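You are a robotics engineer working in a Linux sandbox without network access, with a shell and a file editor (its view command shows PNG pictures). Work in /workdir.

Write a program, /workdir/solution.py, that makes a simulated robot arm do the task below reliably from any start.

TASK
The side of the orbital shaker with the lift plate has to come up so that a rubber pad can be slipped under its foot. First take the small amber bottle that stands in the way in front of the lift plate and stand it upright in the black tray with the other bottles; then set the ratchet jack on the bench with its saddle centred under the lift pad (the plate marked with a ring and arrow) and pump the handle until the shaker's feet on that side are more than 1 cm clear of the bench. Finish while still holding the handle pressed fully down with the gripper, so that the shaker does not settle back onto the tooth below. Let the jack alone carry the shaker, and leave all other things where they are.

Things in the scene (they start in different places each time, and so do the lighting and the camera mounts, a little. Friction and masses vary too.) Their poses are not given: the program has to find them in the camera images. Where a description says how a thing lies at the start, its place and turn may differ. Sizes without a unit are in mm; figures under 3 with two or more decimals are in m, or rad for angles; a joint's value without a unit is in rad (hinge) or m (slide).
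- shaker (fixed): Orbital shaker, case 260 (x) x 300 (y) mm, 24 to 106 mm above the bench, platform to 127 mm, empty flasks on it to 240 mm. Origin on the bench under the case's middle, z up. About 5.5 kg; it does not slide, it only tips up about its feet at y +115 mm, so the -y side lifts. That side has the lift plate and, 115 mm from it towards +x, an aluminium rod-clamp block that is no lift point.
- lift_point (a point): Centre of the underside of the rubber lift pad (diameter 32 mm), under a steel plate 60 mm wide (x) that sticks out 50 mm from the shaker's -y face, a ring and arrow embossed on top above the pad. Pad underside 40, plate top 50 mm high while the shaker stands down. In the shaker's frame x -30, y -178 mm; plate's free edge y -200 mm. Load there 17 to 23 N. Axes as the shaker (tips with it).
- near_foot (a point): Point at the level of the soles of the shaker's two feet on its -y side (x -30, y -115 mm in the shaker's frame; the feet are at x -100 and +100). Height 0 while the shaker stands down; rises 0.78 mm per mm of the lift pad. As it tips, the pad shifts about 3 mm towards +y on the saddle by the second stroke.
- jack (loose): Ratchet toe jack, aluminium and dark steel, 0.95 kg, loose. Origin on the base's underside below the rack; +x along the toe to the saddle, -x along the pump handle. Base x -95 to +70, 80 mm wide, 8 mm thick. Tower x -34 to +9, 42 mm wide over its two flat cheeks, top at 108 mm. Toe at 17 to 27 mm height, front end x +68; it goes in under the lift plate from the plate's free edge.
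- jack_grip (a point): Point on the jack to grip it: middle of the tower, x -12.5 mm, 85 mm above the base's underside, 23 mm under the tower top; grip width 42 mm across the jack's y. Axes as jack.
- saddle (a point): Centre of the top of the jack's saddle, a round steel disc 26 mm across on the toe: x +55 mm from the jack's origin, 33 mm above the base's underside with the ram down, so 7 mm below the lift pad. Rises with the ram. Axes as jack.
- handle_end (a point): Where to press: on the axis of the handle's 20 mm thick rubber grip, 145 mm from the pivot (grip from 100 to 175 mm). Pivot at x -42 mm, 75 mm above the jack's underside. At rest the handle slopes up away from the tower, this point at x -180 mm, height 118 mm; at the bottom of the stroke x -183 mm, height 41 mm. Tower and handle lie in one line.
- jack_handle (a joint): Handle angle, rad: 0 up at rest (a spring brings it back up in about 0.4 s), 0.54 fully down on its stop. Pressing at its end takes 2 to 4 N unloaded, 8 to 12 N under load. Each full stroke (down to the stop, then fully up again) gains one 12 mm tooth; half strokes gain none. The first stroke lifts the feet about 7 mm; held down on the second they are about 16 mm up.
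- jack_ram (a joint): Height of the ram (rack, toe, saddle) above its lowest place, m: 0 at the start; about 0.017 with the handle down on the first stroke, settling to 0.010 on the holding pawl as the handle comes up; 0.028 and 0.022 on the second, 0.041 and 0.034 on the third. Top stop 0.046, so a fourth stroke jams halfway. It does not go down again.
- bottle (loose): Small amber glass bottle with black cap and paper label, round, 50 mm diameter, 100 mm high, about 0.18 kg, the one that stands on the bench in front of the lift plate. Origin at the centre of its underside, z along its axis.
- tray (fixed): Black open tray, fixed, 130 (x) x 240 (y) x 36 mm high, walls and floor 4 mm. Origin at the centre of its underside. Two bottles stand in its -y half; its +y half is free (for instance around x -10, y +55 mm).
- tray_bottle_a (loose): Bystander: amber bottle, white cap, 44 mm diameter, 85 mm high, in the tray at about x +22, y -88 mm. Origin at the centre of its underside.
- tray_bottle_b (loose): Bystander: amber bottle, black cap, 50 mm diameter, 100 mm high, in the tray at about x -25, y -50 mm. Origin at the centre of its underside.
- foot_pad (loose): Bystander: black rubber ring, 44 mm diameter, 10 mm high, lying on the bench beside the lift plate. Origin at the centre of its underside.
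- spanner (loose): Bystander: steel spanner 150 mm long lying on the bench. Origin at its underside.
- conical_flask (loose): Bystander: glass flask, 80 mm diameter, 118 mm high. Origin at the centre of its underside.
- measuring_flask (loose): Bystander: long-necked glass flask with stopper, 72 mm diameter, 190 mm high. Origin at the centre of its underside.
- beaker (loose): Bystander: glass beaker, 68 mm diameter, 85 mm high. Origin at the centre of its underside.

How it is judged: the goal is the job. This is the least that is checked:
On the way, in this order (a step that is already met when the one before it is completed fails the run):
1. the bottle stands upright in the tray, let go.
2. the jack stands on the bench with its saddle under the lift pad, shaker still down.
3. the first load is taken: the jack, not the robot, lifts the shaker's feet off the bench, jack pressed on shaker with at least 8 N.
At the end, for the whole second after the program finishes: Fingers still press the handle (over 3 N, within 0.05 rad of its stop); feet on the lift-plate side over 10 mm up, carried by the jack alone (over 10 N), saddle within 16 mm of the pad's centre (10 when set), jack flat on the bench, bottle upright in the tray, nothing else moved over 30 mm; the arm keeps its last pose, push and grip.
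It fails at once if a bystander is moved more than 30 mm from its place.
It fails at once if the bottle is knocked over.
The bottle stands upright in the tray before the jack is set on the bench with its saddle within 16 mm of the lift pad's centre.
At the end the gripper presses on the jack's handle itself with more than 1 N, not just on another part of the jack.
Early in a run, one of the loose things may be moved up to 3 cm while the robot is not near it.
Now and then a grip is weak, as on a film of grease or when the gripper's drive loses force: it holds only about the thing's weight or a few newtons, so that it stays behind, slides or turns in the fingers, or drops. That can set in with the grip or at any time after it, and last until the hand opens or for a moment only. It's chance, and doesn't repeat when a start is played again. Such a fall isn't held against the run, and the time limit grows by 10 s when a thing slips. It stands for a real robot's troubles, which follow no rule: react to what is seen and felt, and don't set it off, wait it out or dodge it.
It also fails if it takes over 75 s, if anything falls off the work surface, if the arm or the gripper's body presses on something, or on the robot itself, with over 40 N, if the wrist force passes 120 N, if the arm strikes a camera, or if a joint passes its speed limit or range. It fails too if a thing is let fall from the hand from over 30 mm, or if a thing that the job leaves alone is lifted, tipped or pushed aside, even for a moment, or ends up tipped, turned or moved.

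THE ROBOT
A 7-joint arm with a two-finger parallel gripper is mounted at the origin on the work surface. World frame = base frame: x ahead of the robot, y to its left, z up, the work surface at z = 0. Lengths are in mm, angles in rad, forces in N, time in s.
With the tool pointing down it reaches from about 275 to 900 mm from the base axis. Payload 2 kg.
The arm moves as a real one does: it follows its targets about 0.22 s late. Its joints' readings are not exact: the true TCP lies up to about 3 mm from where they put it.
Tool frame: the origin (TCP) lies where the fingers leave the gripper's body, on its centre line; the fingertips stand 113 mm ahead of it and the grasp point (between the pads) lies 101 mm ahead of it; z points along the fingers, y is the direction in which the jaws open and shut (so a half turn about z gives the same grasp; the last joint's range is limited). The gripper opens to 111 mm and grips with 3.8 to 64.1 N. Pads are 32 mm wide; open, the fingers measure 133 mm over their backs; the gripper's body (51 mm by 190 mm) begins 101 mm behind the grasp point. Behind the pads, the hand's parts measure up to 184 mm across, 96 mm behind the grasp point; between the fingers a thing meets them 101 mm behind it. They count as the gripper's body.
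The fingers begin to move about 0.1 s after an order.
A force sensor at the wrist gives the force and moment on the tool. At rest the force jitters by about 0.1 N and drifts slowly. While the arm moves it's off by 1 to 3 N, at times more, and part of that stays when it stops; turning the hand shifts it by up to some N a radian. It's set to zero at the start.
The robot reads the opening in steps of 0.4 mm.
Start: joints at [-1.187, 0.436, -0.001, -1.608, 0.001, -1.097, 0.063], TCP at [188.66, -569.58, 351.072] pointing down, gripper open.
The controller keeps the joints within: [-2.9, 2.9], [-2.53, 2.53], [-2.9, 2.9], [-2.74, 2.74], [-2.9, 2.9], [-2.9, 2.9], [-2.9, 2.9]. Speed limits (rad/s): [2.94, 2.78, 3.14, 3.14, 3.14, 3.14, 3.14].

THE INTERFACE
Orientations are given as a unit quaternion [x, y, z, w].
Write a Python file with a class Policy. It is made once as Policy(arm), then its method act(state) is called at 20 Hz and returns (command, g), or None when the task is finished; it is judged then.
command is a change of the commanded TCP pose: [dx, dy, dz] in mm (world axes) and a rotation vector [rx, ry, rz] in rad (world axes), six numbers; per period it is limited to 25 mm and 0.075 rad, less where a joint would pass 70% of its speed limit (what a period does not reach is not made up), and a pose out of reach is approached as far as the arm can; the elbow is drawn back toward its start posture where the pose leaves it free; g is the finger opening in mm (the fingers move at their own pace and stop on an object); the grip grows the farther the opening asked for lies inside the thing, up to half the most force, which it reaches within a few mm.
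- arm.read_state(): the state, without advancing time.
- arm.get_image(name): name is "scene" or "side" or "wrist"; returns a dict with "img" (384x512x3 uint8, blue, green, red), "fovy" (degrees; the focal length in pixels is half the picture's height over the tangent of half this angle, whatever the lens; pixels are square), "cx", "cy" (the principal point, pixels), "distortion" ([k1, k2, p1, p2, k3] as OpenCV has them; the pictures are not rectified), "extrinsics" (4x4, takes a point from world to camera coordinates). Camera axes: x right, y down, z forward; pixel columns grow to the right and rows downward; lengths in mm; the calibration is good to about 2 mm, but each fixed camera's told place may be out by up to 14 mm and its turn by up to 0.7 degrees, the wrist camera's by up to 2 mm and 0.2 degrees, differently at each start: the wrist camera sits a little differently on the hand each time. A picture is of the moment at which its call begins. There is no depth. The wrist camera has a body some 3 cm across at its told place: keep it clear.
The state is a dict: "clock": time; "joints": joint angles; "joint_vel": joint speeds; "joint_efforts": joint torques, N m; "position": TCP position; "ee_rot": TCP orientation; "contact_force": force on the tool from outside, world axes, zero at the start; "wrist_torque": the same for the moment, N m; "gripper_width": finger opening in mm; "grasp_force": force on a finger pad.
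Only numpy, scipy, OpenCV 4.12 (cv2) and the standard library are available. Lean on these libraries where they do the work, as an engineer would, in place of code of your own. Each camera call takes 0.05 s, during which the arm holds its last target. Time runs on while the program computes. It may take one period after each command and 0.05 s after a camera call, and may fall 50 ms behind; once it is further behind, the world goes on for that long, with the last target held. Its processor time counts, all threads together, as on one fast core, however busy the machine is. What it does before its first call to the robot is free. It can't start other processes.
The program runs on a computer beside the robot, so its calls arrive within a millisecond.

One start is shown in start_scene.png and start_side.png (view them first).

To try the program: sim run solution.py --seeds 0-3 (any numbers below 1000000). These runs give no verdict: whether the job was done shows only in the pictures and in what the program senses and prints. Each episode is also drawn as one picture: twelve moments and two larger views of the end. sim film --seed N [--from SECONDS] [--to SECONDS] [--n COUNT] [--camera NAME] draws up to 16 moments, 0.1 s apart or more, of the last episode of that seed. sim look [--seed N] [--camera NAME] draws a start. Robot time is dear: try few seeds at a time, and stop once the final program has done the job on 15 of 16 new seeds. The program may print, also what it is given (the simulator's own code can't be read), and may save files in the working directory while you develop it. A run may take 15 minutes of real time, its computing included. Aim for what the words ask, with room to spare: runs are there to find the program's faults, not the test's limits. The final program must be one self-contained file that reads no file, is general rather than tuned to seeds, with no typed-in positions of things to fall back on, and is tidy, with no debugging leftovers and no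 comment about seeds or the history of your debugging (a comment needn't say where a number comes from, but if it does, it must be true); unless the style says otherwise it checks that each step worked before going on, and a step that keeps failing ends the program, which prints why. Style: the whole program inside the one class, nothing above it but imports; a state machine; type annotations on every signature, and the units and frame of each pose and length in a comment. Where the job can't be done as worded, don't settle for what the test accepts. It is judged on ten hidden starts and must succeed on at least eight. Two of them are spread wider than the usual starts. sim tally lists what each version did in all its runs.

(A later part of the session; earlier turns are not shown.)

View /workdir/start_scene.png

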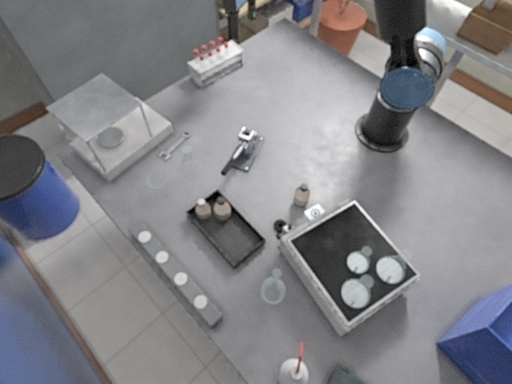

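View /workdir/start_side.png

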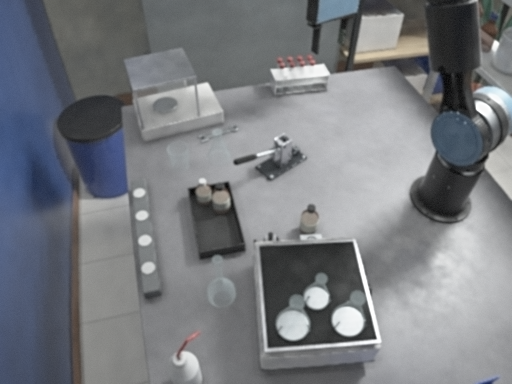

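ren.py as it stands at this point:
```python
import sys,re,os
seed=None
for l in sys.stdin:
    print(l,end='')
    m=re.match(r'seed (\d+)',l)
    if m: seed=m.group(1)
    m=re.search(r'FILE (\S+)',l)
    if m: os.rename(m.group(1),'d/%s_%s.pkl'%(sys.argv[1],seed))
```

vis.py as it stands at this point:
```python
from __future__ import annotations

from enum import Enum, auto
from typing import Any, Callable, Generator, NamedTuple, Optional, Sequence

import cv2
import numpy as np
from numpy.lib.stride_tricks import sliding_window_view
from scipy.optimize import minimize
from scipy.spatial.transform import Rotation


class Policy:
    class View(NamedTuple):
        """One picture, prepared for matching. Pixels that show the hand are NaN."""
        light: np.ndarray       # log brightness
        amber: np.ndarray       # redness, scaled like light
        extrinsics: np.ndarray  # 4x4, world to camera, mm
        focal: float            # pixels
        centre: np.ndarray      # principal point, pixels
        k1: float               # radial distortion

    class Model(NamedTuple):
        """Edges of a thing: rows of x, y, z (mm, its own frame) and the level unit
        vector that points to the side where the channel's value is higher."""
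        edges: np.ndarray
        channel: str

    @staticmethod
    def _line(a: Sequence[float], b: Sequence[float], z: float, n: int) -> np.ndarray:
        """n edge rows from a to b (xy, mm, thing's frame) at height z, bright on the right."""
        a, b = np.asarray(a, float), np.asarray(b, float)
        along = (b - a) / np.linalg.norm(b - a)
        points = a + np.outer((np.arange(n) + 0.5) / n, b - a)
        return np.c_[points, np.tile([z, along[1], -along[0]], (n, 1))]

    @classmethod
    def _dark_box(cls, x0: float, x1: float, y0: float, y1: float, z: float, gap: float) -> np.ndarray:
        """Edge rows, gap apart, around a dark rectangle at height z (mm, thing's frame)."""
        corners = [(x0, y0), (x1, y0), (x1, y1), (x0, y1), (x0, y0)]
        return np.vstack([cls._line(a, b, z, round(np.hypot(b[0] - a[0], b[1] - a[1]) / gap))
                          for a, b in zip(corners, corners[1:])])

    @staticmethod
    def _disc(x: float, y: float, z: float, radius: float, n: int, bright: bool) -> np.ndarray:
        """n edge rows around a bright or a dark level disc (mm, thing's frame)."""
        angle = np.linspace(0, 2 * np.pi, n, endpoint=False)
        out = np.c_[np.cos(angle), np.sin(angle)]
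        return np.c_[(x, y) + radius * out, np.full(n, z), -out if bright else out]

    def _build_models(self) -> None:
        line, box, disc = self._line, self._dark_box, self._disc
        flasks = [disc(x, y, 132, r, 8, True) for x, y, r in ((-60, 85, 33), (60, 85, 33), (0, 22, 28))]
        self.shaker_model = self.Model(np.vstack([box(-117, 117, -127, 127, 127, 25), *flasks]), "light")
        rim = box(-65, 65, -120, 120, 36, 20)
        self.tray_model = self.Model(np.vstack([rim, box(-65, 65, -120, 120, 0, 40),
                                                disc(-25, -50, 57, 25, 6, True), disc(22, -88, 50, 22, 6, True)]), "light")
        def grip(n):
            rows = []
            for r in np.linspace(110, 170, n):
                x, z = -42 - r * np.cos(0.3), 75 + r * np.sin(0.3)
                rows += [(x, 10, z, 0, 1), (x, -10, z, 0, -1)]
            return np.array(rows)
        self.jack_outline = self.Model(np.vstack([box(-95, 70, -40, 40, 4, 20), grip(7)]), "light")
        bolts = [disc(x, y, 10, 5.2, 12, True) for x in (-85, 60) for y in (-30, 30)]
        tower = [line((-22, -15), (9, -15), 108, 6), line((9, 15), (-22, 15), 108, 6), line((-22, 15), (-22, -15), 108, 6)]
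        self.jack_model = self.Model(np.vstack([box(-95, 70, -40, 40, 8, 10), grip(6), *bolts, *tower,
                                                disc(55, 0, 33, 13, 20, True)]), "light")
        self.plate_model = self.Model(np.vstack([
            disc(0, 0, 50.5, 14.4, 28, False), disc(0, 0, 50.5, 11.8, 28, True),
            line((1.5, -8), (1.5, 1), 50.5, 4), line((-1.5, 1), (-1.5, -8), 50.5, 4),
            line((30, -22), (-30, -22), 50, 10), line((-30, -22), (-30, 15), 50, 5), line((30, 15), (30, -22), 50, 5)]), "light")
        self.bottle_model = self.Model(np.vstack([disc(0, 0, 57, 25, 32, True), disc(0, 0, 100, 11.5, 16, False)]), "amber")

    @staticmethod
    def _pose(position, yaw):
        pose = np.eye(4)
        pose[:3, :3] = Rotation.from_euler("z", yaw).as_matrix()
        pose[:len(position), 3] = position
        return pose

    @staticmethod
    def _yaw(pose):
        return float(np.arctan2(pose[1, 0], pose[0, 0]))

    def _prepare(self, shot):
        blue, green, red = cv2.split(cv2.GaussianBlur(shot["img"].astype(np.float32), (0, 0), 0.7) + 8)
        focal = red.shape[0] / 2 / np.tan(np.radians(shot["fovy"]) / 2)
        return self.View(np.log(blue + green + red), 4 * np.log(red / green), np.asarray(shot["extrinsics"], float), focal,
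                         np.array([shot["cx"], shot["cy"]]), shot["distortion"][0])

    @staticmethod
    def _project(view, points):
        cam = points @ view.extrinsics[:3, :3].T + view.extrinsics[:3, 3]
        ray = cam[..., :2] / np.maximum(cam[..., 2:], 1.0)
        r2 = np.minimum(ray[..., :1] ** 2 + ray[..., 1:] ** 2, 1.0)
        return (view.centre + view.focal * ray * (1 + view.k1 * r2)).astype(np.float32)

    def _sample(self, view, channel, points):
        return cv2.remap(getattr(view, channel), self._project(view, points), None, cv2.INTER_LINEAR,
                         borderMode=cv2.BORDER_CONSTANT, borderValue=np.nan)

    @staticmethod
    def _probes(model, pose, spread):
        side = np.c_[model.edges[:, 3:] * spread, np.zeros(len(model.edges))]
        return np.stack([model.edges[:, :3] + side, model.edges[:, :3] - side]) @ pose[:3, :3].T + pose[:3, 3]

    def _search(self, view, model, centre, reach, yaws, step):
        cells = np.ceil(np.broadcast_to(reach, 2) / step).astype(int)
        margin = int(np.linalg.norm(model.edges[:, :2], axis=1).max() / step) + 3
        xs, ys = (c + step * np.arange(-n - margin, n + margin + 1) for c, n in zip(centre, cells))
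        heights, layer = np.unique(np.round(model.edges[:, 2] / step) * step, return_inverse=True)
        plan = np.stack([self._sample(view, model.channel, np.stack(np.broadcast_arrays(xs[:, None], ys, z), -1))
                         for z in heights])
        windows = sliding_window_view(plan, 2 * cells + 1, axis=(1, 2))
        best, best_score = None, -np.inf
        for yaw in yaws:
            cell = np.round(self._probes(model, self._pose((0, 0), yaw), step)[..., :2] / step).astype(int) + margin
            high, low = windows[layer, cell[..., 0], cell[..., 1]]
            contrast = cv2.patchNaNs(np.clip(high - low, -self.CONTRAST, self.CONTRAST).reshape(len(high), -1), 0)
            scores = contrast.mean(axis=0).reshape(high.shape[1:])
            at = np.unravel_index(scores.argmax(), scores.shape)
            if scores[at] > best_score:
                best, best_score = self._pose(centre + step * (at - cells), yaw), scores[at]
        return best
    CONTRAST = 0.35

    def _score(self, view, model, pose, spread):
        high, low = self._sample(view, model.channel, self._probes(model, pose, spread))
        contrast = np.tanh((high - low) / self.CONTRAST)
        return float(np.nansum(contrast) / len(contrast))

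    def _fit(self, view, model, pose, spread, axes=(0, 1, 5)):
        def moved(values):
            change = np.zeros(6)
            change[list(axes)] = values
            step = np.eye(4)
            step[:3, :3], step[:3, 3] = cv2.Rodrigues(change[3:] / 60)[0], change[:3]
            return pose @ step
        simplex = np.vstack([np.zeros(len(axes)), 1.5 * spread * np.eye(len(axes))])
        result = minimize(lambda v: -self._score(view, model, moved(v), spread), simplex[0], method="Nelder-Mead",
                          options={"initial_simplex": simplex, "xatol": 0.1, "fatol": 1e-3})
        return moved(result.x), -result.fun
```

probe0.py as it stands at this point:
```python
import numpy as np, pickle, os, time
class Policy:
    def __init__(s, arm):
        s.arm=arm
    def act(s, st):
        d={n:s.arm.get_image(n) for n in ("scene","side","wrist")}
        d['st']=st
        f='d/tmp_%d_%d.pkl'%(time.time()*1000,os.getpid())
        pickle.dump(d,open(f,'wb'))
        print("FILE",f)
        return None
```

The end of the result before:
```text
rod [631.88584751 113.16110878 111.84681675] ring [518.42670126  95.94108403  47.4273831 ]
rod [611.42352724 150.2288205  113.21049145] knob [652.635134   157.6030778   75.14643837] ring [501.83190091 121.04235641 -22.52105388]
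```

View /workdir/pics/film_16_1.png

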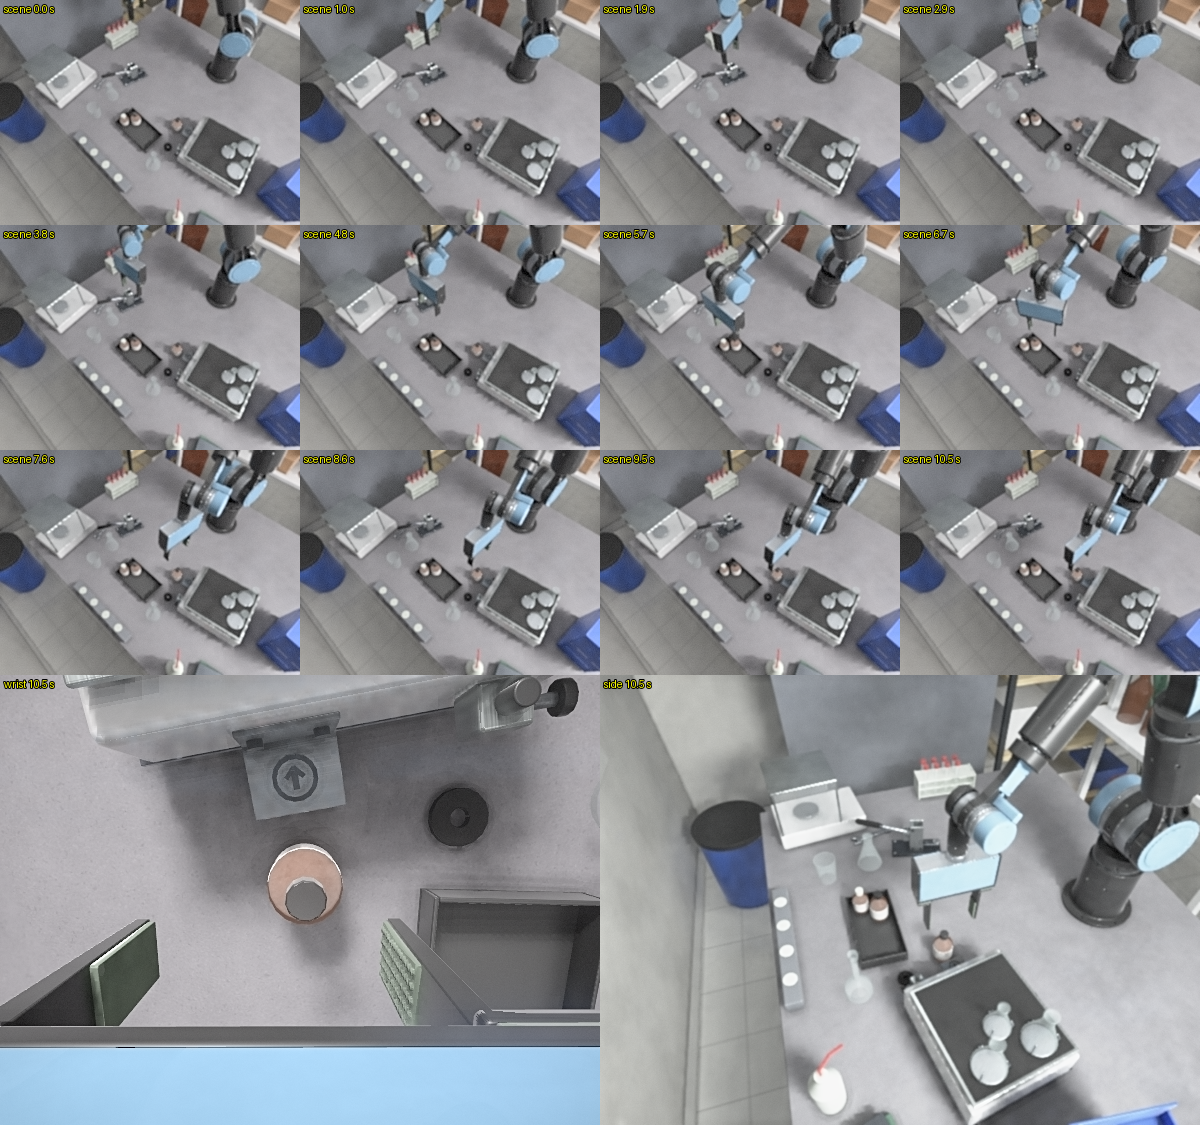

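```bash
cd /workdir; cat > solution.py <<'E'
from __future__ import annotations

from collections import Counter
from enum import Enum, auto
from typing import Any, Callable, Generator, Iterable, NamedTuple, Optional, Sequence

import cv2
import numpy as np
from numpy.lib.stride_tricks import sliding_window_view
from scipy.optimize import minimize
from scipy.spatial.transform import Rotation


class Policy:
    """Puts the bottle in the tray, sets the jack under the shaker's lift pad and pumps it.

    Each state is a generator that yields one command per period and returns the next state.
    Lengths are in mm, angles in rad, forces in N, times in s. A "pose" is a 4x4 matrix from a
    thing's frame to the world frame (the robot's base, z up, bench at z = 0) unless a comment
    says otherwise. The hand always points down; its "yaw" is the world heading of the tool's
    x axis, the side on which the wrist camera sits.
    """

    class State(Enum):
        SURVEY = auto()
        FIND_TRAY = auto()
        FIND_PLATE = auto()
        GRIP_BOTTLE = auto()
        CARRY_BOTTLE = auto()
        FIND_BOTTLE = auto()
        FIND_JACK = auto()
        GRIP_JACK = auto()
        CARRY_JACK = auto()
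        INSERT_JACK = auto()
        PUMP = auto()
        DONE = auto()
        FAILED = auto()

    class View(NamedTuple):
        """One picture, prepared for matching. Pixels to be ignored are NaN."""
        light: np.ndarray       # log brightness
        amber: np.ndarray       # redness, on a like scale
        extrinsics: np.ndarray  # 4x4, world frame to camera frame, mm
        focal: float            # pixels
        centre: np.ndarray      # principal point, pixels
        k1: float               # radial distortion

    class Model(NamedTuple):
        """A thing's edges: rows of x, y, z (mm, its own frame) and the level unit vector
        that points to the side on which the view's channel is the higher."""
        edges: np.ndarray
        channel: str
        least_score: float      # a poorer match is not believed

    Command = tuple[np.ndarray, float]  # change of TCP pose (mm, rad, world axes), opening (mm)

    PERIOD = 0.05               # s
    TRIES = 4                   # failures of one step that end the program
    CONTRAST = 0.35             # step in a view's channel that counts as a full edge

    # The hand: lengths in mm along the tool's z axis from the TCP.
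    GRASP_DEPTH = 101.0
    TIP_DEPTH = 113.0
    OPEN = 111.0                # mm, widest opening
    YAW_RANGE = (-2.55, 2.8)    # rad, hand yaw less the TCP's bearing, that the last joint allows
    LOOK_HEIGHT = 270.0         # mm, world z of the TCP for travel and close pictures
    TRAY_LOOK_HEIGHT = 340.0    # mm, world z of the TCP from which the whole tray is seen

    # Paces: top speed in mm/s, acceleration in mm/s^2, turn rate in rad/s.
    FREE = (420.0, 1400.0, 1.4)
    LADEN = (200.0, 600.0, 1.2)
    NEAR = (80.0, 400.0, 0.5)

    # The shaker: mm, its own frame.
    LIFT_POINT = (-30.0, -178.0)
    SHAKER_BOXES = ((-130.0, 130.0, -150.0, 150.0), (65.0, 135.0, -180.0, -150.0))  # case, rod clamp
    SHAKER_TOP = 127.0

    # The tray and the bottle: mm, each in its own frame.
    TRAY_HALF = np.array([65.0, 120.0])
    TRAY_RIM = 36.0
    TRAY_FLOOR = 4.0
    TRAY_SPOT = (0.0, 60.0)
    BOTTLE_WIDTH = 50.0
    BOTTLE_GRIP = (0.0, 0.0, 42.0)

    # The jack: mm, its own frame.
    JACK_WIDTH = 42.0
    JACK_GRIP = (-12.5, 0.0, 85.0)
    SADDLE = (55.0, 0.0, 33.0)
    PIVOT = (-42.0, 0.0, 75.0)
    HANDLE_LENGTH = 145.0       # from the pivot to where it is pressed
    HANDLE_RADIUS = 10.0
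    HANDLE_UP = 0.30            # rad above level, at rest
    HANDLE_DOWN = -0.24         # rad above level, on the stop
    JACK_LIFT = 35.0            # mm above the bench when carried: the handle clears the glassware
    JACK_HOVER = 3.5            # mm above the bench when slid in: half the room under the pad
    STAND_OFF = 65.0            # mm from the pad at which the jack is lowered
    SADDLE_TOLERANCE = 4.5      # mm between the saddle's centre and the pad's

    def __init__(self, arm: Any) -> None:
        cv2.setNumThreads(1)
        self.arm = arm
        self._build_models()
        self.sensed: dict[str, Any] = {}
        self.target = np.zeros(3)       # where the TCP is meant to be, mm, world frame
        self.yaw = 0.0                  # meant yaw of the hand, rad, not wrapped
        self.opening = self.OPEN        # ordered finger opening, mm
        self.failures: Counter[str] = Counter()
        # Poses (mm, world frame), filled in from the pictures. The plate's frame has the
        # shaker's axes and its origin on the bench under the lift pad's centre.
        self.tray = self.plate = self.bottle = self.jack = np.eye(4)
        self.in_hand = np.eye(4)        # the held thing's frame to the tool frame, mm
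        self.machine = self._run()

    def act(self, state: dict[str, Any]) -> Optional[Command]:
        self.sensed = state
        return next(self.machine, None)

    # ------------------------------------------------------------------ state machine

    def _run(self) -> Generator[Command, None, None]:
        self.target, self.yaw = self._position(), self._heading(self._tool())
        handlers = {
            self.State.SURVEY: self._survey,
            self.State.FIND_TRAY: self._find_tray,
            self.State.FIND_PLATE: self._find_plate,
            self.State.GRIP_BOTTLE: self._grip_bottle,
            self.State.CARRY_BOTTLE: self._carry_bottle,
            self.State.FIND_BOTTLE: self._find_bottle,
            self.State.FIND_JACK: self._find_jack,
            self.State.GRIP_JACK: self._grip_jack,
            self.State.CARRY_JACK: self._carry_jack,
            self.State.INSERT_JACK: self._insert_jack,
            self.State.PUMP: self._pump,
        }
        state = self.State.SURVEY
        while state in handlers:
            self._say(state.name)
            state = yield from handlers[state]()
        self._say(state.name)

    def _say(self, text: str) -> None:
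        print(f"{self.sensed['clock']:5.1f} s  {text}")

    def _retry(self, why: str, state: State) -> State:
        """Counts a failure; gives the state to try again from, or FAILED if it keeps failing."""
        self.failures[why] += 1
        if self.failures[why] >= self.TRIES:
            self._say(f"giving up after {self.TRIES} tries: {why}")
            return self.State.FAILED
        self._say(f"trying again: {why}")
        return state

    def _survey(self) -> Generator[Command, None, State]:
        """Finds shaker, tray and jack to some 25 mm with the fixed cameras."""
        yield from self._wait(self.PERIOD)
        views = [self._view(name) for name in ("scene", "side")]
        found = []
        for make_model, outline in ((lambda view: self.shaker_model, (130, 150, self.SHAKER_TOP)),
                                    (self._tray_outline, (*self.TRAY_HALF, self.TRAY_RIM)),
                                    (lambda view: self.jack_outline, None)):
            pose = self._find_anywhere(views, make_model, 8.0 if outline else 6.0)
            if pose is None:
                return self._retry("shaker, tray or jack not seen by the fixed cameras", self.State.SURVEY)
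            found.append(pose)
            for view in views if outline else ():
                x, y, top = np.add(outline, (25, 25, 0))
                self._blank(view, self._box(pose, (-x, x), (-y, y), (0, top)))
        shaker, self.tray, self.jack = found
        self.plate = shaker @ self._pose(self.LIFT_POINT, 0.0)
        return self.State.FIND_TRAY

    def _find_tray(self) -> Generator[Command, None, State]:
        """Measures the tray from above and tells its free half from the one with the bottles."""
        yaw = self._hand_yaw(self.tray, -np.pi / 2)
        over = self.tray[:2, 3] - 20 * self._unit(yaw)
        view = yield from self._look(over, yaw, self.TRAY_LOOK_HEIGHT)
        tray = self._find_near(view, self.tray_model, self.tray, 50.0, 0.2, 3.0)
        if tray is None:
            return self._retry("tray not seen from the wrist", self.State.FIND_TRAY)
        halves = [tray, tray @ self._pose((0, 0), np.pi)]
        floor = np.stack(np.meshgrid(np.arange(-50, 51, 5), np.arange(20, 111, 5), [50]), -1)[:, :, 0]
        amber = [np.nanmean(self._sample(view, "amber", self._at(half, floor))) for half in halves]
        self.tray = halves[int(np.argmin(amber))]
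        return self.State.FIND_PLATE

    def _find_plate(self) -> Generator[Command, None, State]:
        """Measures the lift plate and the bottle in front of it in one picture."""
        view = yield from self._look(self._at(self.plate, (0, -15, 0))[:2], self._hand_yaw(self.plate, -np.pi / 2))
        plate = self._find_near(view, self.plate_model, self.plate, 50.0, 0.12, 1.25)
        if plate is None:
            return self._retry("lift plate not seen", self.State.FIND_PLATE)
        self.plate = plate
        self.bottle = plate @ self._pose((0, -60), 0.0)
        bottle = self._find_near(view, self.bottle_model, self.bottle, 65.0, 0.0, 2.0)
        if bottle is None:
            return self._retry("bottle not seen", self.State.FIND_BOTTLE)
        self.bottle = bottle
        return self.State.GRIP_BOTTLE

    def _grip_bottle(self) -> Generator[Command, None, State]:
        if not (yield from self._grip(self.bottle, self.BOTTLE_GRIP, self.BOTTLE_WIDTH, self.yaw, self.bottle_model)):
            return self._retry("no grip on the bottle", self.State.FIND_BOTTLE)
        return self.State.CARRY_BOTTLE

    def _carry_bottle(self) -> Generator[Command, None, State]:
        """Carries the bottle to the tray's free half and stands it there."""
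        spot = self._at(self.tray, (*self.TRAY_SPOT, 0))[:2]
        via, lift = self._bottle_route(self.target[:2], spot)
        standing = self.GRASP_DEPTH + self.BOTTLE_GRIP[2]  # world z of the TCP, bottle on the bench
        slipped = self._slip_watch(self.bottle_model, self.BOTTLE_WIDTH)
        held = yield from self._move((*self.target[:2], standing + lift), self.yaw, self.LADEN, slipped)
        if held:
            held = yield from self._move((*spot, standing + lift), self._hand_yaw(self.tray, -np.pi / 2),
                                         self.LADEN, slipped, via)
        if held:
            yield from self._settle(1.5)
        yield from self._touch_down(standing + self.TRAY_FLOOR, 3.0)
        self.bottle = self._pose(self._position()[:2], 0.0)
        yield from self._let_go(self.BOTTLE_WIDTH)
        if not held:
            return self._retry("the bottle slipped", self.State.FIND_BOTTLE)
        return self.State.FIND_BOTTLE

    def _find_bottle(self) -> Generator[Command, None, State]:
        """Looks for the bottle where it was left; goes on only if it stands in the tray."""
        view = yield from self._look(self.bottle[:2, 3] - 25 * self._unit(self.yaw), self.yaw)
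        self._blank(view, self._box(self.tray, (-65, 65), (-120, -10), (0, 100)))
        bottle = self._find_near(view, self.bottle_model, self.bottle, 110.0, 0.0, 2.5)
        if bottle is None:
            return self._retry("no upright bottle seen", self.State.FIND_BOTTLE)
        self.bottle = bottle
        if np.all(np.abs(self._within(self.tray, bottle[:3, 3])[:2]) < self.TRAY_HALF - self.BOTTLE_WIDTH / 2):
            return self.State.FIND_JACK
        return self._retry("the bottle is not in the tray", self.State.GRIP_BOTTLE)

    def _find_jack(self) -> Generator[Command, None, State]:
        """Measures the jack and, if it stands at the plate, how well its saddle is centred."""
        view = yield from self._look(self._at(self.jack, self.JACK_GRIP)[:2], self._jack_yaw())
        wide = self.failures["jack not seen standing"] > 0
        jack = self._find_near(view, self.jack_model, self.jack, 110.0 if wide else 65.0, np.pi if wide else 0.3, 2.5)
        if jack is None:
            return self._retry("jack not seen standing", self.State.FIND_JACK)
        self.jack = jack
        if not self._at_plate():
            return self.State.GRIP_JACK
        plate = self._find_near(view, self.plate_model, self.plate, 8.0, 0.0, 1.25)
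        if plate is not None:
            self.plate[:3, 3] = plate[:3, 3]
        miss = np.linalg.norm(self._within(self.plate, self._at(jack, self.SADDLE))[:2])
        self._say(f"saddle {miss:.1f} mm from the pad's centre")
        if miss < self.SADDLE_TOLERANCE:
            return self.State.PUMP
        return self._retry("the saddle is not centred", self.State.GRIP_JACK)

    def _grip_jack(self) -> Generator[Command, None, State]:
        if not (yield from self._grip(self.jack, self.JACK_GRIP, self.JACK_WIDTH, self._jack_yaw(), self.jack_model)):
            return self._retry("no grip on the jack", self.State.FIND_JACK)
        return self.State.INSERT_JACK if self._at_plate() else self.State.CARRY_JACK

    def _carry_jack(self) -> Generator[Command, None, State]:
        """Draws the jack towards the robot, out from among the things around it, then turns
        it on the way to the stand-off in front of the plate and sets it down there."""
        standing = self.target[2]  # world z of the TCP, jack on the bench
        goal, yaw = self._hand_for_jack(self.STAND_OFF)
        radius = np.linalg.norm(self.target[:2])
        drawn = self.target[:2] * (1 - np.clip(radius - 400, 0, 100) / radius)
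        legs = [(self.target[:2], self.yaw), (drawn, self.yaw), (goal, yaw)]
        if np.linalg.norm(goal - self.target[:2]) < 100 and abs(yaw - self.yaw) < 0.5:
            del legs[1]
        slipped = self._slip_watch(self.jack_model, self.JACK_WIDTH)
        held = True
        for place, heading in legs:
            held = held and (yield from self._move((*place, standing + self.JACK_LIFT), heading, self.LADEN, slipped))
        yield from self._touch_down(standing, 5.0)
        if held and not slipped(True):
            return self.State.INSERT_JACK
        yield from self._leave_jack()
        return self._retry("the jack slipped", self.State.FIND_JACK)

    def _insert_jack(self) -> Generator[Command, None, State]:
        """Slides the jack in just above the bench until its saddle is under the pad."""
        standing = self.target[2]  # world z of the TCP, jack on the bench
        yield from self._move(self.target + (0, 0, self.JACK_HOVER), self.yaw, self.NEAR)
        yield from self._settle(0.7)
        goal, yaw = self._hand_for_jack(0.0)
        clear = yield from self._move((*goal, self.target[2]), yaw, self.NEAR, self._bump_watch(12.0))
        if clear:
            yield from self._settle(0.7)
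        yield from self._touch_down(standing, 5.0)
        yield from self._leave_jack()
        if not clear:
            return self._retry("the jack caught on the way in", self.State.FIND_JACK)
        return self.State.FIND_JACK

    def _pump(self) -> Generator[Command, None, State]:
        """Pumps with the shut fingertips."""
        self.opening = 0.0
        yield from self._move((*self._over_handle(self.HANDLE_UP)[:2], self.LOOK_HEIGHT), self.yaw, self.FREE)
        yield from self._until_fingers_stop()
        for stroke in range(2):
            yield from self._move(self._over_handle(self.HANDLE_UP) + (0, 0, 8), self.yaw, self.LADEN)
            yield from self._settle(1.0)
            rest = self._force()[2]
            self._say(f"stroke {stroke}")
            arc = [self._over_handle(a) for a in np.linspace(self.HANDLE_UP, self.HANDLE_DOWN + 0.05, 8)]
            yield from self._move(arc[-1], self.yaw, self.NEAR, lambda: self._force()[2] - rest > 20, arc[:-1])
            for _ in range(60):
                if self._force()[2] - rest > 18:
                    break
                yield self._step(self.target - (0, 0, 0.4), self.yaw)
            yield from self._wait(0.8)
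            if stroke == 0:
                yield from self._move(arc[0], self.yaw, self.LADEN, None, arc[:0:-1])
        return self.State.DONE

    # ------------------------------------------------------------------ planning

    def _hand_yaw(self, pose: np.ndarray, turn: float) -> float:
        """Hand yaw (rad) at the given turn from a pose's x axis, counted from the pose's bearing."""
        bearing = np.arctan2(pose[1, 3], pose[0, 3])
        return float(bearing + self._wrap(self._heading(pose) + turn - bearing))

    def _jack_yaw(self) -> float:
        """Hand yaw (rad) for the jack: camera over the handle if the last joint allows it."""
        yaw = self._hand_yaw(self.jack, np.pi)
        low, high = np.add(self.YAW_RANGE, np.arctan2(self.jack[1, 3], self.jack[0, 3]))
        return yaw if low < yaw < high else self._hand_yaw(self.jack, 0.0)

    def _hand_for_jack(self, back: float) -> tuple[np.ndarray, float]:
        """TCP xy (mm, world frame) and yaw that put the held jack's saddle back mm short of the pad."""
        jack = self.plate @ self._pose((0, -back - self.SADDLE[0]), np.pi / 2)
        held = self._flatten(self._pose(self.target, self.yaw) @ np.diag([1, -1, -1, 1]) @ self.in_hand)
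        hand = jack @ np.linalg.inv(held) @ self._pose(self.target[:2], self.yaw)
        return hand[:2, 3], self._hand_yaw(hand, 0.0)

    def _at_plate(self) -> bool:
        """Whether the jack stands in line before or under the plate, so that it can be slid in."""
        x, y, _ = self._within(self.plate, self._at(self.jack, self.SADDLE))
        skew = self._wrap(self._heading(self.jack) - self._heading(self.plate) - np.pi / 2)
        return bool(abs(x) < 35 and y > -self.STAND_OFF - 20 and abs(skew) < 0.5)

    def _over_handle(self, slope: float) -> np.ndarray:
        """TCP position (mm, world frame) at which the fingertips hold the handle at this slope."""
        along, up = np.array([-np.cos(slope), 0, np.sin(slope)]), np.array([np.sin(slope), 0, np.cos(slope)])
        touch = self.PIVOT + self.HANDLE_LENGTH * along + self.HANDLE_RADIUS * up
        return self._at(self.jack, touch) + (0, 0, self.TIP_DEPTH + 16 * abs(np.tan(slope)))

    def _bottle_route(self, start: np.ndarray, end: np.ndarray) -> tuple[list[np.ndarray], float]:
        """Via point and height of the bottle's underside (mm, world frame) for the way to the tray:
        low and round the shaker's corner if there is room, otherwise over it."""
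        shaker = self.plate @ self._pose(np.negative(self.LIFT_POINT), 0.0)
        boxes = [(shaker, box) for box in self.SHAKER_BOXES] + [(self.tray, (-60, 50, -115, -15))]
        offsets = np.arange(-150.0, 151.0, 10.0)
        vias = (start + end) / 2 + np.stack(np.meshgrid(offsets, offsets), -1).reshape(-1, 1, 2)
        share = np.linspace(0, 1, 16)[:, None]
        paths = np.concatenate([start + share * (vias - start), vias + share * (end - vias)], axis=1)
        paths = np.concatenate([paths, np.zeros_like(paths[..., :1])], axis=-1)
        room = np.full(len(vias), 65.0)
        for pose, (x0, x1, y0, y1) in boxes:
            local = self._within(pose, paths)[..., :2]
            room = np.minimum(room, np.linalg.norm(local - np.clip(local, (x0, y0), (x1, y1)), axis=-1).min(axis=1))
        length = np.linalg.norm(np.diff(paths, axis=1), axis=-1).sum(axis=1)
        best = np.argmax(room - 0.1 * length)
        if room[best] < 48:
            return [], self.SHAKER_TOP + 15
        lift = self.TRAY_RIM + 16
        return [np.r_[vias[best, 0], self.GRASP_DEPTH + self.BOTTLE_GRIP[2] + lift]], lift

    # ------------------------------------------------------------------ handling

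    def _grip(self, pose: np.ndarray, point: Sequence[float], width: float, yaw: float,
              model: Model) -> Generator[Command, None, bool]:
        """Grips a thing of this width at a point (mm, its own frame) from above; says if it holds it."""
        goal = self._at(pose, point) + (0, 0, self.GRASP_DEPTH)
        self.opening = width + 34
        yield from self._move((*goal[:2], self.LOOK_HEIGHT - 25), yaw, self.FREE)
        yield from self._settle(2.0)
        if (yield from self._move(goal, yaw, self.LADEN, self._bump_watch(15.0))):
            yield from self._settle(0.8)
            self.opening = width - 20
            yield from self._until_fingers_stop()
            if abs(self.sensed["gripper_width"] - width) < 5:
                seen, _ = self._fit(self._view("wrist"), model, pose, 1.2)
                self.in_hand = np.linalg.inv(self._tool()) @ seen
                return True
        yield from self._let_go(width)
        return False

    def _let_go(self, width: float) -> Generator[Command, None, None]:
        """Opens the fingers clear of a thing of this width (mm) and rises straight up."""
        self.opening = width + 20
        yield from self._until_fingers_stop()
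        yield from self._move((*self.target[:2], self.LOOK_HEIGHT), self.yaw, self.FREE)

    def _leave_jack(self) -> Generator[Command, None, None]:
        self.jack = self._flatten(self._tool() @ self.in_hand)
        yield from self._let_go(self.JACK_WIDTH)

    def _touch_down(self, expected: float, force: float) -> Generator[Command, None, None]:
        """Lowers the held thing until it is felt to stand; expected is the TCP's world z (mm) then."""
        if self.target[2] > expected + 6:
            yield from self._move((*self.target[:2], expected + 5), self.yaw, self.LADEN, self._bump_watch(12.0))
            yield from self._wait(0.3)
        rest = self._force()[2]
        while self._force()[2] - rest < force and self.target[2] > expected - 8:
            yield self._step(self.target - (0, 0, 0.6), self.yaw)
        yield self._step((*self.target[:2], self._position()[2]), self.yaw)

    def _bump_watch(self, limit: float) -> Callable[[], bool]:
        """A test for a change of the wrist force by over limit (N) from what it is now."""
        rest = self._force()
        return lambda: bool(np.linalg.norm(self._force() - rest) > limit)

    def _slip_watch(self, model: Model, width: float) -> Callable[..., bool]:
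        """A test for the held thing having left its place in the fingers."""
        last_look = self.sensed["clock"]

        def slipped(look_now: bool = False) -> bool:
            nonlocal last_look
            if abs(self.sensed["gripper_width"] - width) > 5:
                return True
            if not look_now and self.sensed["clock"] - last_look < 0.3:
                return False
            last_look = self.sensed["clock"]
            view, pose = self._view("wrist"), self._tool() @ self.in_hand
            seen, score = self._fit(view, model, pose, 1.2, (0, 1, 2))
            self._say(f"   hand {score:.2f} {self._within(pose, seen[:3, 3]).round(1)}")
            return False

        return slipped

    # ------------------------------------------------------------------ motion

    def _position(self) -> np.ndarray:
        """Measured TCP position, mm, world frame."""
        return np.array(self.sensed["position"], float)

    def _tool(self) -> np.ndarray:
        """Measured pose of the tool, mm, world frame."""
        pose = self._pose(self._position(), 0.0)
        pose[:3, :3] = Rotation.from_quat(self.sensed["ee_rot"]).as_matrix()
        return pose

    def _force(self) -> np.ndarray:
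        """Measured force on the tool, N, world axes."""
        return np.array(self.sensed["contact_force"], float)

    def _step(self, target: Sequence[float], yaw: float) -> Command:
        """The command that shifts the meant TCP position (mm, world frame) and yaw to these."""
        change = np.r_[np.asarray(target) - self.target, 0.0, 0.0, yaw - self.yaw]
        self.target, self.yaw = np.array(target, float), yaw
        return change, self.opening

    def _wait(self, seconds: float) -> Generator[Command, None, None]:
        for _ in range(round(seconds / self.PERIOD)):
            yield self._step(self.target, self.yaw)

    def _move(self, goal: Sequence[float], yaw: float, pace: Sequence[float], stop: Optional[Callable[[], bool]] = None,
              via: Iterable[np.ndarray] = ()) -> Generator[Command, None, bool]:
        """Eases the TCP through the via points to the goal (mm, world frame). If stop() says so
        it halts where the arm is and gives False."""
        path = np.array([self.target, *via, goal], float)
        covered = np.r_[0, np.cumsum(np.linalg.norm(np.diff(path, axis=0), axis=1) + 1e-6)]
        start, turn = self.yaw, yaw - self.yaw
        speed, acceleration, rate = pace
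        seconds = max(1.5 * covered[-1] / speed, np.sqrt(6 * covered[-1] / acceleration),
                      1.5 * abs(turn) / rate, np.sqrt(1.5 * abs(turn) / rate))
        for time in np.linspace(0, 1, int(seconds / self.PERIOD) + 2)[1:]:
            if stop is not None and stop():
                yield self._step(self._position(), self.yaw)
                return False
            share = time * time * (3 - 2 * time)
            yield self._step([np.interp(share * covered[-1], covered, axis) for axis in path.T], start + share * turn)
        return True

    def _settle(self, tolerance: float) -> Generator[Command, None, None]:
        """Waits for the arm and trims the command until the TCP is within tolerance (mm) of its target."""
        yield from self._wait(0.25)
        for _ in range(20):
            error = self.target - self._position()
            twist = self._wrap(self.yaw - self._heading(self._tool()))
            if np.linalg.norm(error) < tolerance and abs(twist) < 0.01 * tolerance:
                return
            yield 0.15 * np.r_[error, 0.0, 0.0, twist], self.opening

    def _until_fingers_stop(self) -> Generator[Command, None, None]:
        yield from self._wait(0.2)
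        for _ in range(20):
            before = self.sensed["gripper_width"]
            yield from self._wait(0.1)
            if abs(self.sensed["gripper_width"] - before) < 0.5:
                return

    def _look(self, over: np.ndarray, yaw: float, height: float = LOOK_HEIGHT) -> Generator[Command, None, View]:
        """Takes a wrist picture with the open hand over a place (xy, mm, world frame)."""
        self.opening = self.OPEN
        yield from self._move((*over, height), yaw, self.FREE)
        yield from self._settle(3.0)
        return self._view("wrist")

    # ------------------------------------------------------------------ geometry

    @staticmethod
    def _pose(position: Sequence[float], yaw: float) -> np.ndarray:
        """An upright pose from xy or xyz (mm) and a turn about z (rad)."""
        pose = np.eye(4)
        pose[:2, :2] = [[np.cos(yaw), -np.sin(yaw)], [np.sin(yaw), np.cos(yaw)]]
        pose[:len(position), 3] = position
        return pose

    @classmethod
    def _flatten(cls, pose: np.ndarray) -> np.ndarray:
        """The pose stood upright on the bench."""
        return cls._pose(pose[:2, 3], cls._heading(pose))

    @staticmethod
    def _heading(pose: np.ndarray) -> float:
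        return float(np.arctan2(pose[1, 0], pose[0, 0]))

    @staticmethod
    def _unit(heading: float) -> np.ndarray:
        return np.array([np.cos(heading), np.sin(heading)])

    @staticmethod
    def _wrap(angle: float) -> float:
        return float((angle + np.pi) % (2 * np.pi) - np.pi)

    @staticmethod
    def _at(pose: np.ndarray, points: Sequence[float] | np.ndarray) -> np.ndarray:
        """Points (mm) from a pose's own frame to the world frame."""
        return np.asarray(points, float) @ pose[:3, :3].T + pose[:3, 3]

    @staticmethod
    def _within(pose: np.ndarray, points: np.ndarray) -> np.ndarray:
        """Points (mm) from the world frame to a pose's own frame."""
        return (points - pose[:3, 3]) @ pose[:3, :3]

    @classmethod
    def _box(cls, pose: np.ndarray, xs: Sequence[float], ys: Sequence[float], zs: Sequence[float]) -> np.ndarray:
        """Corners (mm, world frame) of a box given in a pose's own frame."""
        return cls._at(pose, [(x, y, z) for x in xs for y in ys for z in zs])

    # ------------------------------------------------------------------ models

    @staticmethod
    def _line(a: Sequence[float], b: Sequence[float], z: float, count: int) -> np.ndarray:
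        """Edge rows from a to b (xy) at height z (mm, thing's frame), bright on the right."""
        span = np.subtract(b, a)
        along = span / np.linalg.norm(span)
        points = a + np.outer((np.arange(count) + 0.5) / count, span)
        return np.c_[points, np.tile([z, along[1], -along[0]], (count, 1))]

    @classmethod
    def _dark_rectangle(cls, xs: Sequence[float], ys: Sequence[float], z: float, gap: float) -> np.ndarray:
        """Edge rows, gap apart, round a dark rectangle at height z (mm, thing's frame)."""
        corners = [(xs[0], ys[0]), (xs[1], ys[0]), (xs[1], ys[1]), (xs[0], ys[1]), (xs[0], ys[0])]
        return np.vstack([cls._line(a, b, z, round(np.linalg.norm(np.subtract(b, a)) / gap))
                          for a, b in zip(corners, corners[1:])])

    @staticmethod
    def _disc(centre: Sequence[float], radius: float, count: int, bright: bool) -> np.ndarray:
        """Edge rows round a bright or a dark level disc (mm, thing's frame)."""
        angle = np.linspace(0, 2 * np.pi, count, endpoint=False)
        out = np.c_[np.cos(angle), np.sin(angle)]
        return np.c_[centre[:2] + radius * out, np.full(count, centre[2]), -out if bright else out]

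    def _build_models(self) -> None:
        """The things' edges, in mm, each in its own frame."""
        line, rectangle, disc = self._line, self._dark_rectangle, self._disc
        mat = rectangle((-117, 117), (-127, 127), self.SHAKER_TOP, 25)
        flasks = [disc((x, y, 132), radius, 8, True) for x, y, radius in ((-60, 85, 33), (60, 85, 33), (0, 22, 28))]
        self.shaker_model = self.Model(np.vstack([mat, *flasks]), "light", 0.5)

        self.tray_model = self.Model(rectangle((-65, 65), (-120, 120), self.TRAY_RIM, 10), "light", 0.3)

        mark = [disc((0, 0, 50.5), 14.4, 28, False), disc((0, 0, 50.5), 11.8, 28, True),
                line((1.5, -8), (1.5, 1), 50.5, 4), line((-1.5, 1), (-1.5, -8), 50.5, 4)]
        border = [line((30, -22), (-30, -22), 50, 10), line((-30, -22), (-30, 15), 50, 5), line((30, 15), (30, -22), 50, 5)]
        self.plate_model = self.Model(np.vstack(mark + border), "light", 0.3)

        body, cap = disc((0, 0, 57), 25, 32, True), disc((0, 0, 100), 11.5, 16, False)
        self.bottle_model = self.Model(np.vstack([body, cap]), "amber", 0.4)

        rubber = np.array([(self.PIVOT[0] - r * np.cos(self.HANDLE_UP), side * self.HANDLE_RADIUS,
                            self.PIVOT[2] + r * np.sin(self.HANDLE_UP), 0, side)
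                           for r in np.linspace(110, 170, 7) for side in (-1, 1)])
        self.jack_outline = self.Model(np.vstack([rectangle((-95, 70), (-40, 40), 4, 20), rubber]), "light", 0.4)
        bolts = [disc((x, y, 10), 5.2, 12, True) for x in (-85, 60) for y in (-30, 30)]
        slot = [line((-22, -15), (9, -15), 108, 6), line((9, 15), (-22, 15), 108, 6), line((-22, 15), (-22, -15), 108, 6)]
        self.jack_model = self.Model(np.vstack([rectangle((-95, 70), (-40, 40), 8, 10), rubber, *bolts, *slot,
                                                disc(self.SADDLE, 13, 20, True)]), "light", 0.25)

    def _tray_outline(self, view: View) -> Model:
        """The tray from afar: from any side, either its rim or its foot makes the outline."""
        return self.Model(np.vstack([self._dark_rectangle((-65, 65), (-120, 120), z, 25) for z in (0, self.TRAY_RIM)]),
                          "light", 0.3)

    # ------------------------------------------------------------------ vision

    def _view(self, camera: str) -> View:
        shot = self.arm.get_image(camera)
        blue, green, red = cv2.split(cv2.GaussianBlur(shot["img"].astype(np.float32), (0, 0), 0.7) + 8)
        view = self.View(np.log(blue + green + red), 4 * np.log(red / green), np.asarray(shot["extrinsics"], float),
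                         red.shape[0] / 2 / np.tan(np.radians(shot["fovy"]) / 2),
                         np.array([shot["cx"], shot["cy"]]), shot["distortion"][0])
        if camera == "wrist":
            tool, gap = self._tool(), self.sensed["gripper_width"] / 2  # boxes in mm, tool frame
            self._blank(view, self._box(tool, (-26, 27), (-95, 95), (-20, 4)))
            for side in (-1, 1):
                self._blank(view, self._box(tool, (-18, 18), (side * (gap - 2), side * (gap + 14)), (0, self.TIP_DEPTH + 2)))
        return view

    def _blank(self, view: View, corners: np.ndarray) -> None:
        """Hides the convex body with these corners (mm, world frame) from matching."""
        hull = cv2.convexHull(self._project(view, corners)).astype(np.int32)
        for channel in (view.light, view.amber):
            cv2.fillConvexPoly(channel, hull, np.nan)

    @staticmethod
    def _project(view: View, points: np.ndarray) -> np.ndarray:
        """Pixels at which points (mm, world frame) are seen."""
        seen = points @ view.extrinsics[:3, :3].T + view.extrinsics[:3, 3]
        ray = seen[..., :2] / np.maximum(seen[..., 2:], 1.0)
        radius2 = np.minimum(ray[..., :1] ** 2 + ray[..., 1:] ** 2, 1.0)
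        return (view.centre + view.focal * ray * (1 + view.k1 * radius2)).astype(np.float32)

    def _sample(self, view: View, channel: str, points: np.ndarray) -> np.ndarray:
        """A channel's values at a 2-D array of points (mm, world frame)."""
        return cv2.remap(getattr(view, channel), self._project(view, points), None, cv2.INTER_LINEAR,
                         borderMode=cv2.BORDER_CONSTANT, borderValue=np.nan)

    def _probes(self, model: Model, pose: np.ndarray, spread: float) -> np.ndarray:
        """Points (mm, world frame) spread mm to the high and to the low side of each edge."""
        side = np.c_[model.edges[:, 3:] * spread, np.zeros(len(model.edges))]
        return self._at(pose, np.stack([model.edges[:, :3] + side, model.edges[:, :3] - side]))

    def _score(self, view: View, model: Model, pose: np.ndarray, spread: float) -> float:
        """How well the model at this pose matches the view: 1 if every edge is there in full."""
        high, low = self._sample(view, model.channel, self._probes(model, pose, spread))
        return float(np.nansum(np.tanh((high - low) / self.CONTRAST)) / len(high))

    def _search(self, view: View, model: Model, centre: np.ndarray, reach: float | Sequence[float],
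                yaws: np.ndarray, step: float) -> np.ndarray:
        """The best pose on the bench on a grid of this step within reach of centre (mm, world frame)."""
        cells = np.ceil(np.broadcast_to(reach, 2) / step).astype(int)
        margin = int(np.linalg.norm(model.edges[:, :2], axis=1).max() / step) + 3
        xs, ys = (middle + step * np.arange(-n - margin, n + margin + 1) for middle, n in zip(centre, cells))
        heights, layer = np.unique(np.round(model.edges[:, 2] / step) * step, return_inverse=True)
        plans = np.stack([self._sample(view, model.channel, np.stack(np.broadcast_arrays(xs[:, None], ys, z), -1))
                          for z in heights])
        windows = sliding_window_view(plans, 2 * cells + 1, axis=(1, 2))
        best, best_score = np.eye(4), -np.inf
        for yaw in yaws:
            cell = np.round(self._probes(model, self._pose((0, 0), yaw), step)[..., :2] / step).astype(int) + margin
            high, low = windows[layer, cell[..., 0], cell[..., 1]]
            contrast = np.clip(high - low, -self.CONTRAST, self.CONTRAST).reshape(len(high), -1)
            scores = cv2.patchNaNs(contrast, 0).mean(axis=0).reshape(high.shape[1:])
            peak = np.unravel_index(scores.argmax(), scores.shape)
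            if scores[peak] > best_score:
                best, best_score = self._pose(centre + step * (peak - cells), yaw), scores[peak]
        return best

    def _fit(self, view: View, model: Model, pose: np.ndarray, spread: float,
             axes: Sequence[int] = (0, 1, 5)) -> tuple[np.ndarray, float]:
        """Polishes a pose along some of its own axes (x, y, z, then turns about them); gives its score too."""
        def moved(values: np.ndarray) -> np.ndarray:
            change, shift = np.zeros(6), np.eye(4)  # mm; turns as mm at a lever of 60 mm
            change[list(axes)] = values
            shift[:3, :3], shift[:3, 3] = cv2.Rodrigues(change[3:] / 60)[0], change[:3]
            return pose @ shift

        simplex = np.vstack([np.zeros(len(axes)), 1.5 * spread * np.eye(len(axes))])
        result = minimize(lambda values: -self._score(view, model, moved(values), spread), simplex[0],
                          method="Nelder-Mead", options={"initial_simplex": simplex, "xatol": 0.1, "fatol": 1e-3})
        return moved(result.x), -result.fun

    def _find_anywhere(self, views: Sequence[View], make_model: Callable[[View], Model], step: float) -> Optional[np.ndarray]:
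        """The best match in any of the views, over the bench ahead of the robot (mm, world frame)."""
        matches = []
        for view in views:
            model = make_model(view)
            rough = self._search(view, model, np.array([540.0, 0.0]), (330, 540), np.arange(0, 2 * np.pi, 0.1), step)
            matches.append(self._fit(view, model, rough, 5.0))
        pose, score = max(matches, key=lambda match: match[1])
        self._say(f"   any {score:.2f} {pose[:2, 3].round(1)} {np.degrees(self._heading(pose)):.1f}")
        return pose if score > model.least_score else None

    def _find_near(self, view: View, model: Model, guess: np.ndarray, reach: float, turn: float,
                   step: float) -> Optional[np.ndarray]:
        """The match within reach (mm) and turn (rad) of a guessed pose, if it is good enough."""
        yaws = self._heading(guess) + np.linspace(-turn, turn, 2 * int(turn / 0.05) + 1)
        axes = (0, 1, 5) if turn else (0, 1)
        pose = self._search(view, model, guess[:2, 3], reach, yaws, step)
        for spread in (step, 1.2):
            pose, score = self._fit(view, model, pose, spread, axes)
        self._say(f"   near {score:.2f} {pose[:2, 3].round(1)} {np.degrees(self._heading(pose)):.1f}")
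        return pose if score > model.least_score else None
E
cat > hook.py <<'E'


import pickle as _pk, os as _os, time as _tm
_Base = Policy
class Policy(_Base):
    def __init__(s, arm):
        s._log=[]; s._pics=[]; s._ev=[]
        class A:
            def get_image(_, n):
                d=arm.get_image(n); s._pics.append((n,d,s.sensed,s._cur)); return d
        s._cur=''
        super().__init__(A())
        s._f='d/tmp_%d_%d.pkl'%(_tm.time()*1000,_os.getpid()); s._fh=open(s._f,'wb'); print('FILE',s._f)
    def _say(s,t):
        if t.isupper(): s._cur=t
        super()._say(t)
    def act(s, st):
        r=super().act(st)
        _pk.dump((st,s.target.copy(),s.yaw,s._cur,s._pics,dict(jack=s.jack,plate=s.plate,tray=s.tray,bottle=s.bottle,in_hand=s.in_hand)),s._fh); s._fh.flush(); s._pics=[]
        return r
E
cat > go.sh <<'E'
cd /workdir; cat solution.py hook.py > dev.py; sim run dev.py --seeds $1 | python3 ren.py run | grep -v FILE
E
cat >> util.py <<'E'
def run(i):
    out=[];f=open(f'/workdir/d/run_{i}.pkl','rb')
    while True:
        try: out.append(pickle.load(f))
        except Exception: return out
def trace(i,t0,t1,k=1):
    for st,tg,yaw,cur,pics,_ in [r for r in run(i) if t0<=r[0]['clock']<=t1][::k]:
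        print('%.2f'%st['clock'],cur[:9],st['position'].round(1),(tg-st['position']).round(1),st['contact_force'].round(1),'w%.1f g%.1f'%(st['gripper_width'],st['grasp_force']))
np.set_printoptions(suppress=True,precision=2,linewidth=200)
E
bash go.sh 0
```

```text
seed 0: ran (45.87 s, 0.37 s of it while the program computed)
  peaks (forces smoothed over 0.04 s; joint_speed as a share of its limit): {'wrist_N': 29.11, 'joint_speed': 0.49}
  printed:
      0.0 s  SURVEY
      0.1 s     any 0.94 [537.2 287.6] 1.8
      0.1 s     any 0.69 [ 699.3 -119. ] -0.5
      0.1 s     any 0.72 [ 460.4 -361.3] -80.2
      0.1 s  FIND_TRAY
      3.3 s     near 0.73 [ 706. -148.] -0.3
      3.3 s  FIND_PLATE
      4.8 s     near 0.81 [516.   99.3] 1.6
      4.8 s     near 0.60 [526.7  40.8] 1.6
      4.8 s  GRIP_BOTTLE
      7.7 s  CARRY_BOTTLE
      8.0 s     hand 0.27 [  3.4   6.4 -28. ]
      8.3 s     hand 0.13 [ 0.1  0.1 -0.7]
      8.7 s     hand 0.25 [  2.4   7.4 -30.3]
      9.0 s     hand 0.24 [  3.1   4.1 -18.4]
      9.3 s     hand 0.24 [  4.3   4.6 -22.3]
      9.7 s     hand 0.14 [ 1.6  2.2 -7.8]
     10.0 s     hand 0.25 [  2.9   5.9 -25.1]
     10.3 s     hand 0.25 [  3.2   5.4 -26.7]
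     13.7 s  FIND_BOTTLE
     14.3 s     near 0.48 [706.8 -87. ] 0.0
     14.3 s  FIND_JACK
     18.2 s     near 0.46 [ 477.1 -381.9] -81.0
     18.2 s  GRIP_JACK
     20.4 s  CARRY_JACK
     20.7 s     hand 0.30 [0. 0. 0.]
     21.0 s     hand 0.30 [-0. -0. -0.]
     21.3 s     hand 0.31 [-0.   0.  -0.2]
     21.6 s     hand 0.31 [-0.1  0.  -0.4]
     22.0 s     hand 0.32 [ 0.6  0.  -3.1]
     22.3 s     hand 0.31 [ 0.1 -0.  -0.1]
     22.6 s     hand 0.31 [ 0.1 -0.  -0.1]
     22.9 s     hand 0.31 [ 0.1 -0.  -0.1]
     23.2 s     hand 0.30 [ 0.1  0.  -0.2]
     23.5 s     hand 0.31 [ 0.6  0.  -3.6]
     23.8 s     hand 0.32 [ 0.1 -0.3 -1.2]
     24.1 s     hand 0.35 [ 0.2 -0.3 -1.4]
     24.5 s     hand 0.36 [ 0.4 -0.3 -1.3]
     24.8 s     hand 0.36 [ 0.5 -0.3 -0.1]
     25.1 s     hand 0.36 [ 0.4 -0.1 -0.3]
     25.4 s     hand 0.34 [-0.  -0.   0.3]
     25.7 s     hand 0.34 [ 0.1 -0.1 -0.6]
     26.0 s     hand 0.33 [ 0.1 -0.1 -1.2]
     26.3 s     hand 0.32 [ 0.3 -0.7 -3.5]
     26.6 s     hand 0.33 [ 0.3 -0.7 -3.7]
     27.0 s     hand 0.33 [ 0.3 -0.6 -3.6]
     28.7 s     hand 0.33 [-0.1 -0.6 -2. ]
     28.7 s  INSERT_JACK
     32.8 s  FIND_JACK
     33.1 s     near 0.50 [519.4  42.9] 91.8
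     33.1 s     near 0.58 [515.8  98.7] 1.6
     33.1 s  saddle 2.0 mm from the pad's centre
     33.1 s  PUMP
     35.0 s  stroke 0
     40.5 s  stroke 1
     44.6 s  DONE
seed 0 drawn, picture: /workdir/pics/film_41_0.png
1 run
```

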